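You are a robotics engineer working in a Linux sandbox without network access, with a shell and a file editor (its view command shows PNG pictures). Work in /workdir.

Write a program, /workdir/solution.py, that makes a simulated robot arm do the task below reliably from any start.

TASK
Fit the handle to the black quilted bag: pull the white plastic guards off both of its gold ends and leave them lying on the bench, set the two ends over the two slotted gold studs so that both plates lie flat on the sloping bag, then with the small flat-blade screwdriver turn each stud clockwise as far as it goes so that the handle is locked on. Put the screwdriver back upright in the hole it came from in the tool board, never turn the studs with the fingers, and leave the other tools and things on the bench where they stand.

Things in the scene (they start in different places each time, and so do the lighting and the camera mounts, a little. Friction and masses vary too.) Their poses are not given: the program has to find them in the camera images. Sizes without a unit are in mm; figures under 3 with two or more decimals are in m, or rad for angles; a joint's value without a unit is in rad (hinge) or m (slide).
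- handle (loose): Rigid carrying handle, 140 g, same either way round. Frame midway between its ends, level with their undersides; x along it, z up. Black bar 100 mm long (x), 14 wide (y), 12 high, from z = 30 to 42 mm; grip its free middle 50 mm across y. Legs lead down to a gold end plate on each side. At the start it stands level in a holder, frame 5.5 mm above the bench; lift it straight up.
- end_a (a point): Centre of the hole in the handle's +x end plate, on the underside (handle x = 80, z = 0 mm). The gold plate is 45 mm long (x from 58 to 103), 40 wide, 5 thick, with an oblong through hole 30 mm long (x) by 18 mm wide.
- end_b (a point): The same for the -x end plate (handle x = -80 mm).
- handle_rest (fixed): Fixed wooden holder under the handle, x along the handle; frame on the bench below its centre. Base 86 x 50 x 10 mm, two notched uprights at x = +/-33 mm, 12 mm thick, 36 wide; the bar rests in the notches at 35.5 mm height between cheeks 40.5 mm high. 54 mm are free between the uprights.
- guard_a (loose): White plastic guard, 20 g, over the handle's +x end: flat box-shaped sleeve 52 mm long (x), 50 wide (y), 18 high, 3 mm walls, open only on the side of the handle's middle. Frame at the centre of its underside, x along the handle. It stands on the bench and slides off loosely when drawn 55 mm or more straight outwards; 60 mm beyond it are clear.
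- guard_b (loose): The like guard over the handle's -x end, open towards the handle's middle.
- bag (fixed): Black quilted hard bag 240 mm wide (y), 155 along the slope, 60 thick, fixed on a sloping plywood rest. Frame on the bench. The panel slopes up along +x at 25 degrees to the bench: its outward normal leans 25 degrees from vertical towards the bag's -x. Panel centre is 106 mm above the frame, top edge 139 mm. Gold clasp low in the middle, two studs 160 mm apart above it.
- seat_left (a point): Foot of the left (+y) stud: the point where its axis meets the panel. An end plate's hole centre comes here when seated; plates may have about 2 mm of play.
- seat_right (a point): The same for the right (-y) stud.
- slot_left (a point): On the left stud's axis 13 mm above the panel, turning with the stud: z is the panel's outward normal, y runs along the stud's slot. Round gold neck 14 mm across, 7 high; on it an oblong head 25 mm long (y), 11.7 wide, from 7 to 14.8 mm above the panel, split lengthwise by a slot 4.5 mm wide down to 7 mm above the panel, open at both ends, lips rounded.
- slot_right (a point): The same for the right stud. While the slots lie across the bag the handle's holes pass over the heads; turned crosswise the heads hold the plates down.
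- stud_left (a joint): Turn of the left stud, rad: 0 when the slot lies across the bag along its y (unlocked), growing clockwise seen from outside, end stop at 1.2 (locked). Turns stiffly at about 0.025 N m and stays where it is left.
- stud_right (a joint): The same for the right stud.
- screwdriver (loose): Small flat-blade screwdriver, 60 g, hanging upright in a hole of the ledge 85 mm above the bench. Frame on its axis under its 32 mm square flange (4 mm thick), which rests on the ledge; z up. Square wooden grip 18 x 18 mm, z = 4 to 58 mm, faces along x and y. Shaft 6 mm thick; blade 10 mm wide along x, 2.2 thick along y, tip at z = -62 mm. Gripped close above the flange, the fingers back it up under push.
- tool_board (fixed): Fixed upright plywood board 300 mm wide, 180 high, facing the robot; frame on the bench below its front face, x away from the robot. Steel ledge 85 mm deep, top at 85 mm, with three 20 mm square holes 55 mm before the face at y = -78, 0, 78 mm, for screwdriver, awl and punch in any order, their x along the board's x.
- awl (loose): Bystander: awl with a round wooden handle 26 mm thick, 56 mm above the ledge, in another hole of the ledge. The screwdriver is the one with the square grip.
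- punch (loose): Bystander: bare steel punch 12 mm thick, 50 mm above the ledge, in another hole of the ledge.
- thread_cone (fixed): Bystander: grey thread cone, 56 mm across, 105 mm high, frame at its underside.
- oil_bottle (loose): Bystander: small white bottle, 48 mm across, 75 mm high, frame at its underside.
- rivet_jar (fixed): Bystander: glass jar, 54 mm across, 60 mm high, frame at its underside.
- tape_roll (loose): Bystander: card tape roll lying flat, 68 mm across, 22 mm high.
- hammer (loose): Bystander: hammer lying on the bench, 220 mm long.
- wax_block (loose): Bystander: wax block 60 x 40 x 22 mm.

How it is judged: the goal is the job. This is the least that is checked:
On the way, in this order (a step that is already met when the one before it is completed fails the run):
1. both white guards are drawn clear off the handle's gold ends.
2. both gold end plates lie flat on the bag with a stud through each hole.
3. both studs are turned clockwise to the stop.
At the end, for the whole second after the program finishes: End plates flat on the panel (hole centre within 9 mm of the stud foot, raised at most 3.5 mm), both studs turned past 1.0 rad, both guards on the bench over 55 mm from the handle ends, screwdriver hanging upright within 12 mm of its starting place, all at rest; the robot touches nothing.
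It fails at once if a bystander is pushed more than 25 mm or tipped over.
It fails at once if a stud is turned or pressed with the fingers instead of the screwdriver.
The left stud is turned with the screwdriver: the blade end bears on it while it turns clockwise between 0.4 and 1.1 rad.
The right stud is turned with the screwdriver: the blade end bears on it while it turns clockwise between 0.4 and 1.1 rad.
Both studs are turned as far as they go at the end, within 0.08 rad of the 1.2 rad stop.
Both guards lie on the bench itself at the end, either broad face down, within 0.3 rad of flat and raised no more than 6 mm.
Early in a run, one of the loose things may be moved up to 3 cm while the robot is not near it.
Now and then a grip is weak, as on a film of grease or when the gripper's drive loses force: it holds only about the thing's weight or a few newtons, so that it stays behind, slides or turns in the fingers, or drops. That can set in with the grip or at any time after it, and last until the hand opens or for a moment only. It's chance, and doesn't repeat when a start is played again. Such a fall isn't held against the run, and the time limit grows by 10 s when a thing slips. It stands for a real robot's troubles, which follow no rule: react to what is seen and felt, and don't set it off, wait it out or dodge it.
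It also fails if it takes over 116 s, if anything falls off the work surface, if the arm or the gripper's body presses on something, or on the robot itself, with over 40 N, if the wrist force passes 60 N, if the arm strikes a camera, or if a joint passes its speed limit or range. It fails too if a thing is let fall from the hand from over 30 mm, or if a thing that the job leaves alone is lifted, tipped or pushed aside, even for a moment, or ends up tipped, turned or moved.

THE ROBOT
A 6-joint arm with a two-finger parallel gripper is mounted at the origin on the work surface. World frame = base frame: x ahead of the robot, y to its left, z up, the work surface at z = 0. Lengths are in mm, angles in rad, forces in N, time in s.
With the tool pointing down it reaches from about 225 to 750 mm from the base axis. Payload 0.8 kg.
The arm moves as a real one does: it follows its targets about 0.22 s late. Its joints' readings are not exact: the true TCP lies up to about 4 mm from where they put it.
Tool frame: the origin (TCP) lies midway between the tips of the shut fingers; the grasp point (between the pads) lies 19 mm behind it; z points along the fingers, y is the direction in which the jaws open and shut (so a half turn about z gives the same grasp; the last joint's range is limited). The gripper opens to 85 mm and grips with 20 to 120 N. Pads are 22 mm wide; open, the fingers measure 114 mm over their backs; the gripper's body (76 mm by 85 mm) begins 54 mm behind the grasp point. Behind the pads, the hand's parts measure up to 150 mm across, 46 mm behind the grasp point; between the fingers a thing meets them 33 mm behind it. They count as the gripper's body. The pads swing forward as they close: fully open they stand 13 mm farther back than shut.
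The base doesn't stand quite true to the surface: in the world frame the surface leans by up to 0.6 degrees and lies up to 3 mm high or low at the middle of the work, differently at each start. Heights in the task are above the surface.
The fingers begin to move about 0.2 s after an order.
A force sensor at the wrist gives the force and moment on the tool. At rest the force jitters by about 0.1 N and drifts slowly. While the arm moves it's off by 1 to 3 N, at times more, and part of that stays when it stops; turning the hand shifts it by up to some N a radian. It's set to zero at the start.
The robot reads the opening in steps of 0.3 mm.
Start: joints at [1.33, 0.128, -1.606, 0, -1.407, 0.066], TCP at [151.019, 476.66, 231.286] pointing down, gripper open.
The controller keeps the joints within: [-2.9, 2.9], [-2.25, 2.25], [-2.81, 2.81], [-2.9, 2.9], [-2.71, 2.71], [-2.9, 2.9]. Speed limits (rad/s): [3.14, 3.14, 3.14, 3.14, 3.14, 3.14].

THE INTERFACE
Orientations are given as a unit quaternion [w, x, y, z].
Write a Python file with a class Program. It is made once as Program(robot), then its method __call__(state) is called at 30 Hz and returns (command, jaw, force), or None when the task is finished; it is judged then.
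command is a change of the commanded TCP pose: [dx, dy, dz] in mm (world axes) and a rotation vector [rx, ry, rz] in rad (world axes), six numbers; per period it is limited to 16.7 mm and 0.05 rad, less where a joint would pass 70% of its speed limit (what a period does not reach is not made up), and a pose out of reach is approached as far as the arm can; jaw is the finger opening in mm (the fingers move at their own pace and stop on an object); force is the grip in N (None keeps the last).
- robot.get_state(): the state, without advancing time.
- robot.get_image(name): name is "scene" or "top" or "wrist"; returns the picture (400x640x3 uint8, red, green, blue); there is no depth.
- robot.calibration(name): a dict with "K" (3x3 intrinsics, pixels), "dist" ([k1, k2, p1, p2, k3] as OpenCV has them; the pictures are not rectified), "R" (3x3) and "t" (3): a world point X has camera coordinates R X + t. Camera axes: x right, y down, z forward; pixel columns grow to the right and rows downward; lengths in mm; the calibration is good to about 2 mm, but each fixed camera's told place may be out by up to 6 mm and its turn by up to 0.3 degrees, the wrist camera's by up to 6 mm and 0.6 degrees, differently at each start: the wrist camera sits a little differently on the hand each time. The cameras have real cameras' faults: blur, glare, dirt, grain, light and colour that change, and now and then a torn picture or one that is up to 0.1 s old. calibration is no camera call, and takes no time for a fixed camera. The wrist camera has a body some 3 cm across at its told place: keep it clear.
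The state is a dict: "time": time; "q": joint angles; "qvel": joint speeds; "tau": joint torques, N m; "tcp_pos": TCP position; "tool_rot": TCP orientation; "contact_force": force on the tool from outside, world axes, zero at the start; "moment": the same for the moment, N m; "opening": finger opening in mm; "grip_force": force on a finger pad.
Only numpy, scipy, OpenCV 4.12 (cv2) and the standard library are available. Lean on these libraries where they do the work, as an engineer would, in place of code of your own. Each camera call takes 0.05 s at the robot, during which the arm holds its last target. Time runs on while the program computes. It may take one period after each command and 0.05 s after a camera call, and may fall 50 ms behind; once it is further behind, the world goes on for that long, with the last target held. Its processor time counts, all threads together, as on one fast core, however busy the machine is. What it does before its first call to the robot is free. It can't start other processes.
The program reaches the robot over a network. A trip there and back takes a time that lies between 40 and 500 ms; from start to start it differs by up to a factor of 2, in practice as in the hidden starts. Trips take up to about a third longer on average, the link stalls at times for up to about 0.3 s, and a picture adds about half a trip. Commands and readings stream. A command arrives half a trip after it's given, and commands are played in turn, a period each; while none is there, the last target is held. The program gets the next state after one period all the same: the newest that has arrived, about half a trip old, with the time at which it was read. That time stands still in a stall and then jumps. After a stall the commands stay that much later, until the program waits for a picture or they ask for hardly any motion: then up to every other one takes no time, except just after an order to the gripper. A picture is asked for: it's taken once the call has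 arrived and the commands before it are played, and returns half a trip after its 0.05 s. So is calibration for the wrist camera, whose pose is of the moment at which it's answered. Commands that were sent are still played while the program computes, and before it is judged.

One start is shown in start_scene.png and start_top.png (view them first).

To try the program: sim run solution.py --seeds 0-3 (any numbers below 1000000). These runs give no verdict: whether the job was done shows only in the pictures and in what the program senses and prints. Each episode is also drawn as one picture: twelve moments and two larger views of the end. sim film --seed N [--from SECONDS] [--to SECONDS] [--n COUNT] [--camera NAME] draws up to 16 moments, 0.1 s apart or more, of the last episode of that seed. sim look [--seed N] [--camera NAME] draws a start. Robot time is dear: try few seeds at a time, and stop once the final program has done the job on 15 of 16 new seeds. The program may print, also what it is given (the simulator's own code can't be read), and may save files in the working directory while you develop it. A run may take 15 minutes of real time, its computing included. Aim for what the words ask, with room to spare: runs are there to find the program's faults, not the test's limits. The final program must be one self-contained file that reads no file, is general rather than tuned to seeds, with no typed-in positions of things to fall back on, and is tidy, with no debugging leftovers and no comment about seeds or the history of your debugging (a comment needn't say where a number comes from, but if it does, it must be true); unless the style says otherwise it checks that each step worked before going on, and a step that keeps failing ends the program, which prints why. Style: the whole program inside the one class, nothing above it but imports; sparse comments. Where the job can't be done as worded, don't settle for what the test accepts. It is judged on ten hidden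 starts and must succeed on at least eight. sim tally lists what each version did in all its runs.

View /workdir/start_scene.png

View /workdir/start_top.png

```bash
cd /workdir; ls -la; sim --help; sim run --help; sim look --help; sim film --help; nproc; python3 -c "import cv2,scipy,numpy;print(cv2.__version__,scipy.__version__,numpy.__version__)"; pip list 2>/dev/null
```

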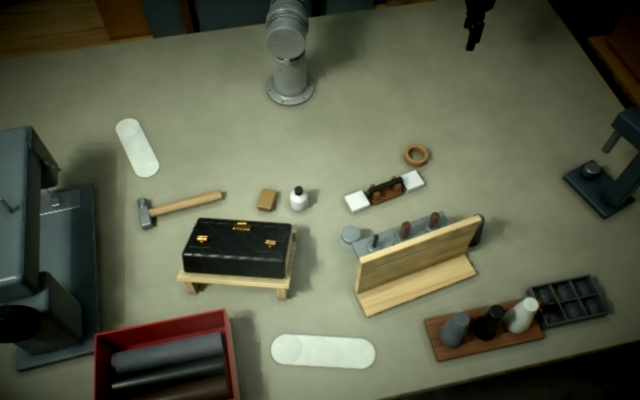

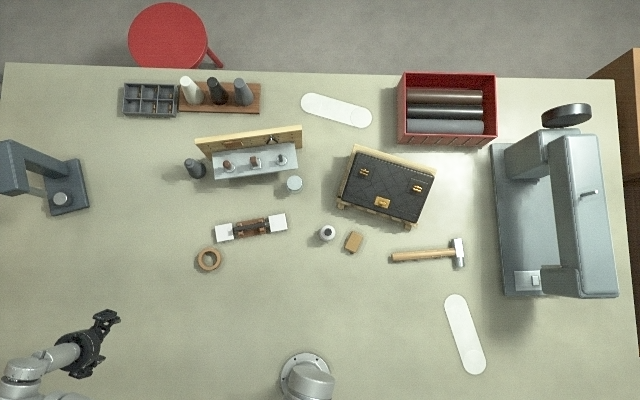

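```text
total 648
drwxr-xr-x  3 agent agent   4096 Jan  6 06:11 .
drwxr-xr-x 23 root  root    4096 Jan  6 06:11 ..
drwxr-xr-x  2 agent agent   4096 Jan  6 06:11 pics
-rw-r--r--  1 agent agent 270264 Jan  1  1970 start_scene.png
-rw-r--r--  1 agent agent 377952 Jan  1  1970 start_top.png
usage: sim [-h] {run,look,film,tally} ...

positional arguments:
  {run,look,film,tally}

options:
  -h, --help            show this help message and exit
usage: sim run [-h] [--seeds SEEDS] [--film] program

positional arguments:
  program

options:
  -h, --help     show this help message and exit
  --seeds SEEDS
  --film
usage: sim look [-h] [--seed SEED] [--camera CAMERA]

options:
  -h, --help       show this help message and exit
  --seed SEED
  --camera CAMERA
usage: sim film [-h] [--seed SEED] [--from START] [--to STOP] [--n N]
                [--camera CAMERA]

options:
  -h, --help       show this help message and exit
  --seed SEED
  --from START
  --to STOP
  --n N
  --camera CAMERA
4
4.12.0 1.16.1 2.3.5
```

```bash
cd /workdir; for s in 0 1 2 3 4 5; do sim look --seed $s --camera top; done; sim look --seed 0 --camera wrist; sim look --seed 1; ls pics
```

```text
picture: /workdir/pics/look_1.png
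picture: /workdir/pics/look_2.png
picture: /workdir/pics/look_3.png
picture: /workdir/pics/look_4.png
picture: /workdir/pics/look_5.png
picture: /workdir/pics/look_6.png
picture: /workdir/pics/look_7.png
picture: /workdir/pics/look_8.png
look_1.png
look_2.png
look_3.png
look_4.png
look_5.png
look_6.png
look_7.png
look_8.png
```

```bash
cd /workdir; python3 -c "
import cv2,numpy as np
im=[cv2.imread(f'pics/look_{i}.png') for i in range(1,9)]
print([i.shape for i in im])
im=[cv2.resize(i,(640,400)) for i in im]
cv2.imwrite('m.png',np.vstack([np.hstack(im[i:i+2]) for i in range(0,8,2)]))"
```

View /workdir/m.png

```text
[(400, 640, 3), (400, 640, 3), (400, 640, 3), (400, 640, 3), (400, 640, 3), (400, 640, 3), (400, 640, 3), (400, 640, 3)]
```

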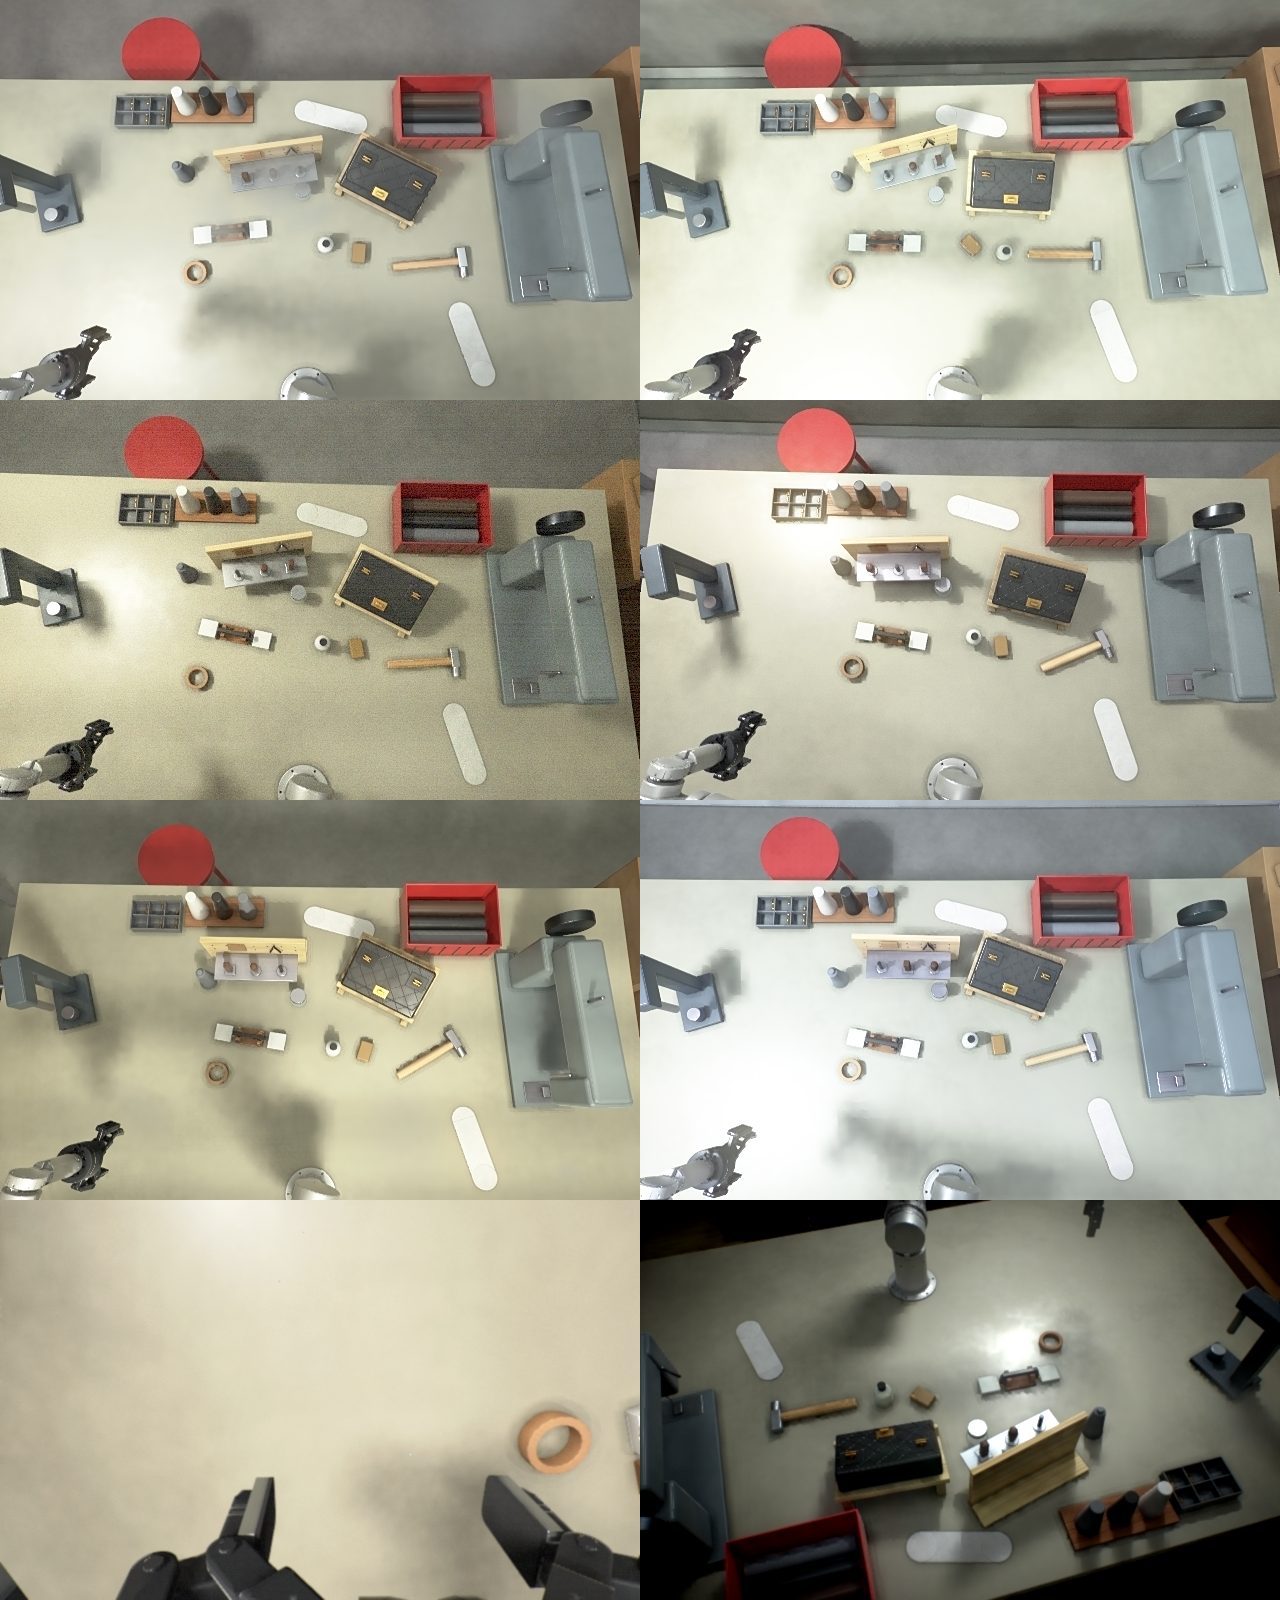

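```bash
mkdir -p /workdir/dev/d; cd /workdir; cat > dev/p0.py <<'E'
import numpy as np, cv2, pickle, time, os
from scipy.spatial.transform import Rotation as Rot
np.set_printoptions(precision=4,suppress=True,linewidth=150)
class Program:
    def __init__(s,robot):
        s.r=robot; s.g=s.run()
    def __call__(s,st):
        s.st=st
        return next(s.g,None)
    def run(s):
        print(s.st, os.getcwd())
        D={}
        for n in ('scene','top','wrist'):
            c=s.r.calibration(n); print(n,c, s.r.get_state()['time'])
            R=np.array(c['R']);t=np.array(c['t']); print('pos',-R.T@t)
            D[n]=(c,s.r.get_image(n)); print(s.r.get_state()['time'])
        q=s.st['tool_rot'];T=Rot.from_quat(q,scalar_first=True).as_matrix()
        print('tool',T,'cam in tool',T.T@(-R.T@t-s.st['tcp_pos']),T.T@R.T)
        pickle.dump(D,open('dev/d/p0_%d.pkl'%(time.time()*1000%1e9),'wb'))
        for i in range(45):
            yield [0,0,5 if i<10 else 0,0,0,0],85 if i<20 else 0,40
            print(i,round(s.st['time'],3),np.array(s.st['tcp_pos']),s.st['opening'],np.array(s.st['contact_force']))
E
sim run dev/p0.py --seeds 0
```

```text
seed 0: ran (4.38 s)
  peaks (forces smoothed over 0.04 s; joint_speed as a share of its limit): {'wrist_N': 0.69, 'joint_speed': 0.1}
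  printed:
    {'time': 0.0, 'q': array([ 1.3297,  0.1282, -1.6064,  0.0001, -1.407 ,  0.0659]), 'qvel': array([ 0.0003, -0.0005, -0.0002, -0.    , -0.0013, -0.    ]), 'tau': array([ -0.0051, -17.9105,  13.8521,  -0.5207,  -0.0203,   0.0033]), 'tcp_pos': array([150.9864, 476.6738, 231.2745]), 'tool_rot': array([-0.0001,  0.8068,  0.5908, -0.    ]), 'contact_force': array([0., 0., 0.]), 'moment': array([-0.0001, -0.0008,  0.0005]), 'grip_force': 0.0, 'opening': 85.264} /workdir
    scene {'K': array([[534.53,   0.  , 319.5 ],
           [  0.  , 534.53, 199.5 ],
           [  0.  ,   0.  ,   1.  ]]), 'dist': array([0., 0., 0., 0., 0.]), 'R': array([[ 0.2292,  0.9733,  0.0097],
           [ 0.827 , -0.1895, -0.5292],
           [-0.5133,  0.1294, -0.8484]]), 't': array([-122.4376, -370.109 , 1694.0637])} 0.0
    pos [1203.6923 -170.0783 1242.5867]
    0.2667
    top {'K': array([[400.1,   0. , 310.3],
           [  0. , 400.1, 208.2],
           [  0. ,   0. ,   1. ]]), 'dist': array([0.028, 0.   , 0.   , 0.   , 0.   ]), 'R': array([[-0.0073, -1.    , -0.0038],
           [-0.9841,  0.0079, -0.1772],
           [ 0.1772,  0.0024, -0.9842]]), 't': array([  -8.5346,  536.5767, 1150.5166])} 0.2667
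    pos [ 324.1303  -15.5559 1227.3441]
    0.675
    wrist {'K': array([[360.3333,   0.    , 320.3333],
           [  0.    , 360.1667, 199.8333],
           [  0.    ,   0.    ,   1.    ]]), 'dist': array([-0.028 ,  0.0185,  0.    ,  0.    ,  0.    ]), 'R': array([[ 0.9534, -0.3017,  0.0008],
           [-0.2872, -0.9068,  0.3086],
           [-0.0924, -0.2944, -0.9512]]), 't': array([ 21.8211, 435.8814, 533.6793])} 0.9
    pos [153.6887 558.9703 373.1143]
    1.2917
    tool [[ 0.302   0.9533 -0.0001]
     [ 0.9533 -0.302   0.    ]
     [-0.     -0.0001 -1.    ]] cam in tool [  79.2681  -22.2979 -141.8377] [[ 0.0003 -0.9512 -0.3086]
     [ 1.      0.      0.001 ]
     [-0.0009 -0.3086  0.9512]]
    0 1.325 [150.9789 476.6858 231.2853] 85.264 [ 0.0081 -0.0851 -0.0326]
    1 1.358 [150.9809 476.67   231.2827] 85.264 [-0.0273 -0.0928 -0.0266]
    2 1.392 [150.9634 476.6829 231.304 ] 85.264 [-0.1349 -0.092   0.0053]
    3 1.442 [150.9553 476.6784 231.2889] 85.264 [-0.0656 -0.0568 -0.1007]
    4 1.483 [150.9741 476.6848 231.2986] 85.264 [-0.0609 -0.0623  0.0259]
    5 1.517 [150.9739 476.6875 231.2928] 85.264 [-0.0319 -0.0496  0.0049]
    6 1.55 [150.9692 476.6672 231.2634] 85.264 [ 0.0541 -0.097  -0.0345]
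    7 1.583 [150.9614 476.6851 231.2806] 85.264 [0.0966 0.0132 0.0354]
    8 1.592 [150.9637 476.6974 231.2884] 85.264 [ 0.0342 -0.0754  0.0288]
    9 1.625 [150.9874 476.6747 231.2723] 85.264 [-0.0095 -0.0819  0.1242]
    10 1.675 [150.9927 476.7488 231.5876] 85.264 [-0.1255  0.1368 -0.6358]
    11 1.708 [151.0038 476.6806 232.5881] 85.264 [ 0.0057  0.1557 -0.9128]
    12 1.75 [150.9138 476.4557 235.0171] 85.264 [ 0.0254  0.4343 -1.2991]
    13 1.775 [150.9025 476.3623 237.1076] 85.264 [-0.1985  0.4479 -1.0412]
    14 1.8 [150.9093 476.3517 239.6148] 84.972 [-0.3107  0.0329 -0.9225]
    15 1.833 [150.9306 476.4961 243.472 ] 84.972 [-0.1754  0.2255 -0.6365]
    16 1.883 [151.0024 476.7621 249.952 ] 84.972 [ 0.1241 -0.0048 -0.6436]
    17 1.9 [151.0202 476.8264 252.2449] 84.972 [ 0.1888 -0.1287 -0.3499]
    18 1.925 [151.0517 476.9526 255.7754] 84.972 [ 0.573   0.3289 -0.4436]
    19 1.958 [151.0719 477.0647 260.5038] 84.972 [ 0.2905 -0.2461 -0.3285]
    20 2.017 [151.1006 477.2054 268.3567] 84.972 [-0.2432  0.102   0.4548]
    21 2.025 [151.1243 477.2481 269.3523] 84.972 [0.2656 0.348  0.0258]
    22 2.058 [151.1563 477.3825 272.7751] 84.972 [-0.0797  0.0459  0.4366]
    23 2.1 [151.1764 477.4769 275.8728] 84.972 [-0.2955  0.1426  0.472 ]
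    24 2.133 [151.1625 477.4118 277.4608] 84.972 [-0.1884  0.2899  0.0889]
    25 2.175 [151.1143 477.23   278.7021] 84.972 [-0.2815  0.2501 -0.1108]
    26 2.208 [151.0442 477.0301 279.2444] 84.972 [-0.5923  0.3062 -0.0675]
    27 2.242 [151.033  476.855  279.6485] 84.972 [-0.2981  0.0994 -0.1171]
    28 2.267 [151.0059 476.7552 279.8661] 84.972 [-0.4492  0.1717 -0.059 ]
    29 2.275 [150.9898 476.7239 279.9303] 84.972 [-0.4246  0.3171 -0.1369]
    30 2.308 [150.9851 476.6479 280.1584] 84.972 [-0.3322  0.3751 -0.118 ]
    31 2.383 [150.9421 476.5814 280.5216] 84.972 [-0.3203  0.1111 -0.5225]
    32 2.392 [150.9579 476.5791 280.5451] 84.972 [-0.2699  0.0916 -0.5773]
    33 2.417 [150.9588 476.5663 280.655 ] 84.972 [-0.2873  0.1343 -0.5429]
    34 2.45 [150.9407 476.577  280.7377] 82.636 [-0.282   0.2748 -0.514 ]
    35 2.508 [150.9693 476.5863 280.8666] 75.044 [-0.3156  0.0839 -0.5416]
    36 2.517 [150.9731 476.592  280.8922] 73.87599999999999 [-0.1918  0.0858 -0.4637]
    37 2.542 [150.9507 476.5998 280.935 ] 70.372 [-0.3124  0.0792 -0.4564]
    38 2.575 [150.9505 476.6055 280.951 ] 65.69999999999999 [-0.1301  0.0584 -0.3712]
    39 2.65 [150.9569 476.6216 281.0056] 54.896 [ 0.0121  0.1183 -0.4541]
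    40 2.683 [150.9675 476.6366 281.0751] 49.931999999999995 [-0.1167  0.0522 -0.5064]
    41 2.7 [150.9692 476.6199 281.0753] 47.304 [-0.0863  0.1984 -0.499 ]
    42 2.717 [150.9742 476.6377 281.1158] 44.676 [-0.1137  0.2657 -0.5129]
    43 2.75 [150.9704 476.6322 281.1218] 39.711999999999996 [-0.2093  0.1086 -0.4723]
    44 2.817 [150.9638 476.6464 281.2156] 28.908 [-0.0317  0.015  -0.4432]
seed 0 drawn, picture: /workdir/pics/film_1_0.png
1 run
```

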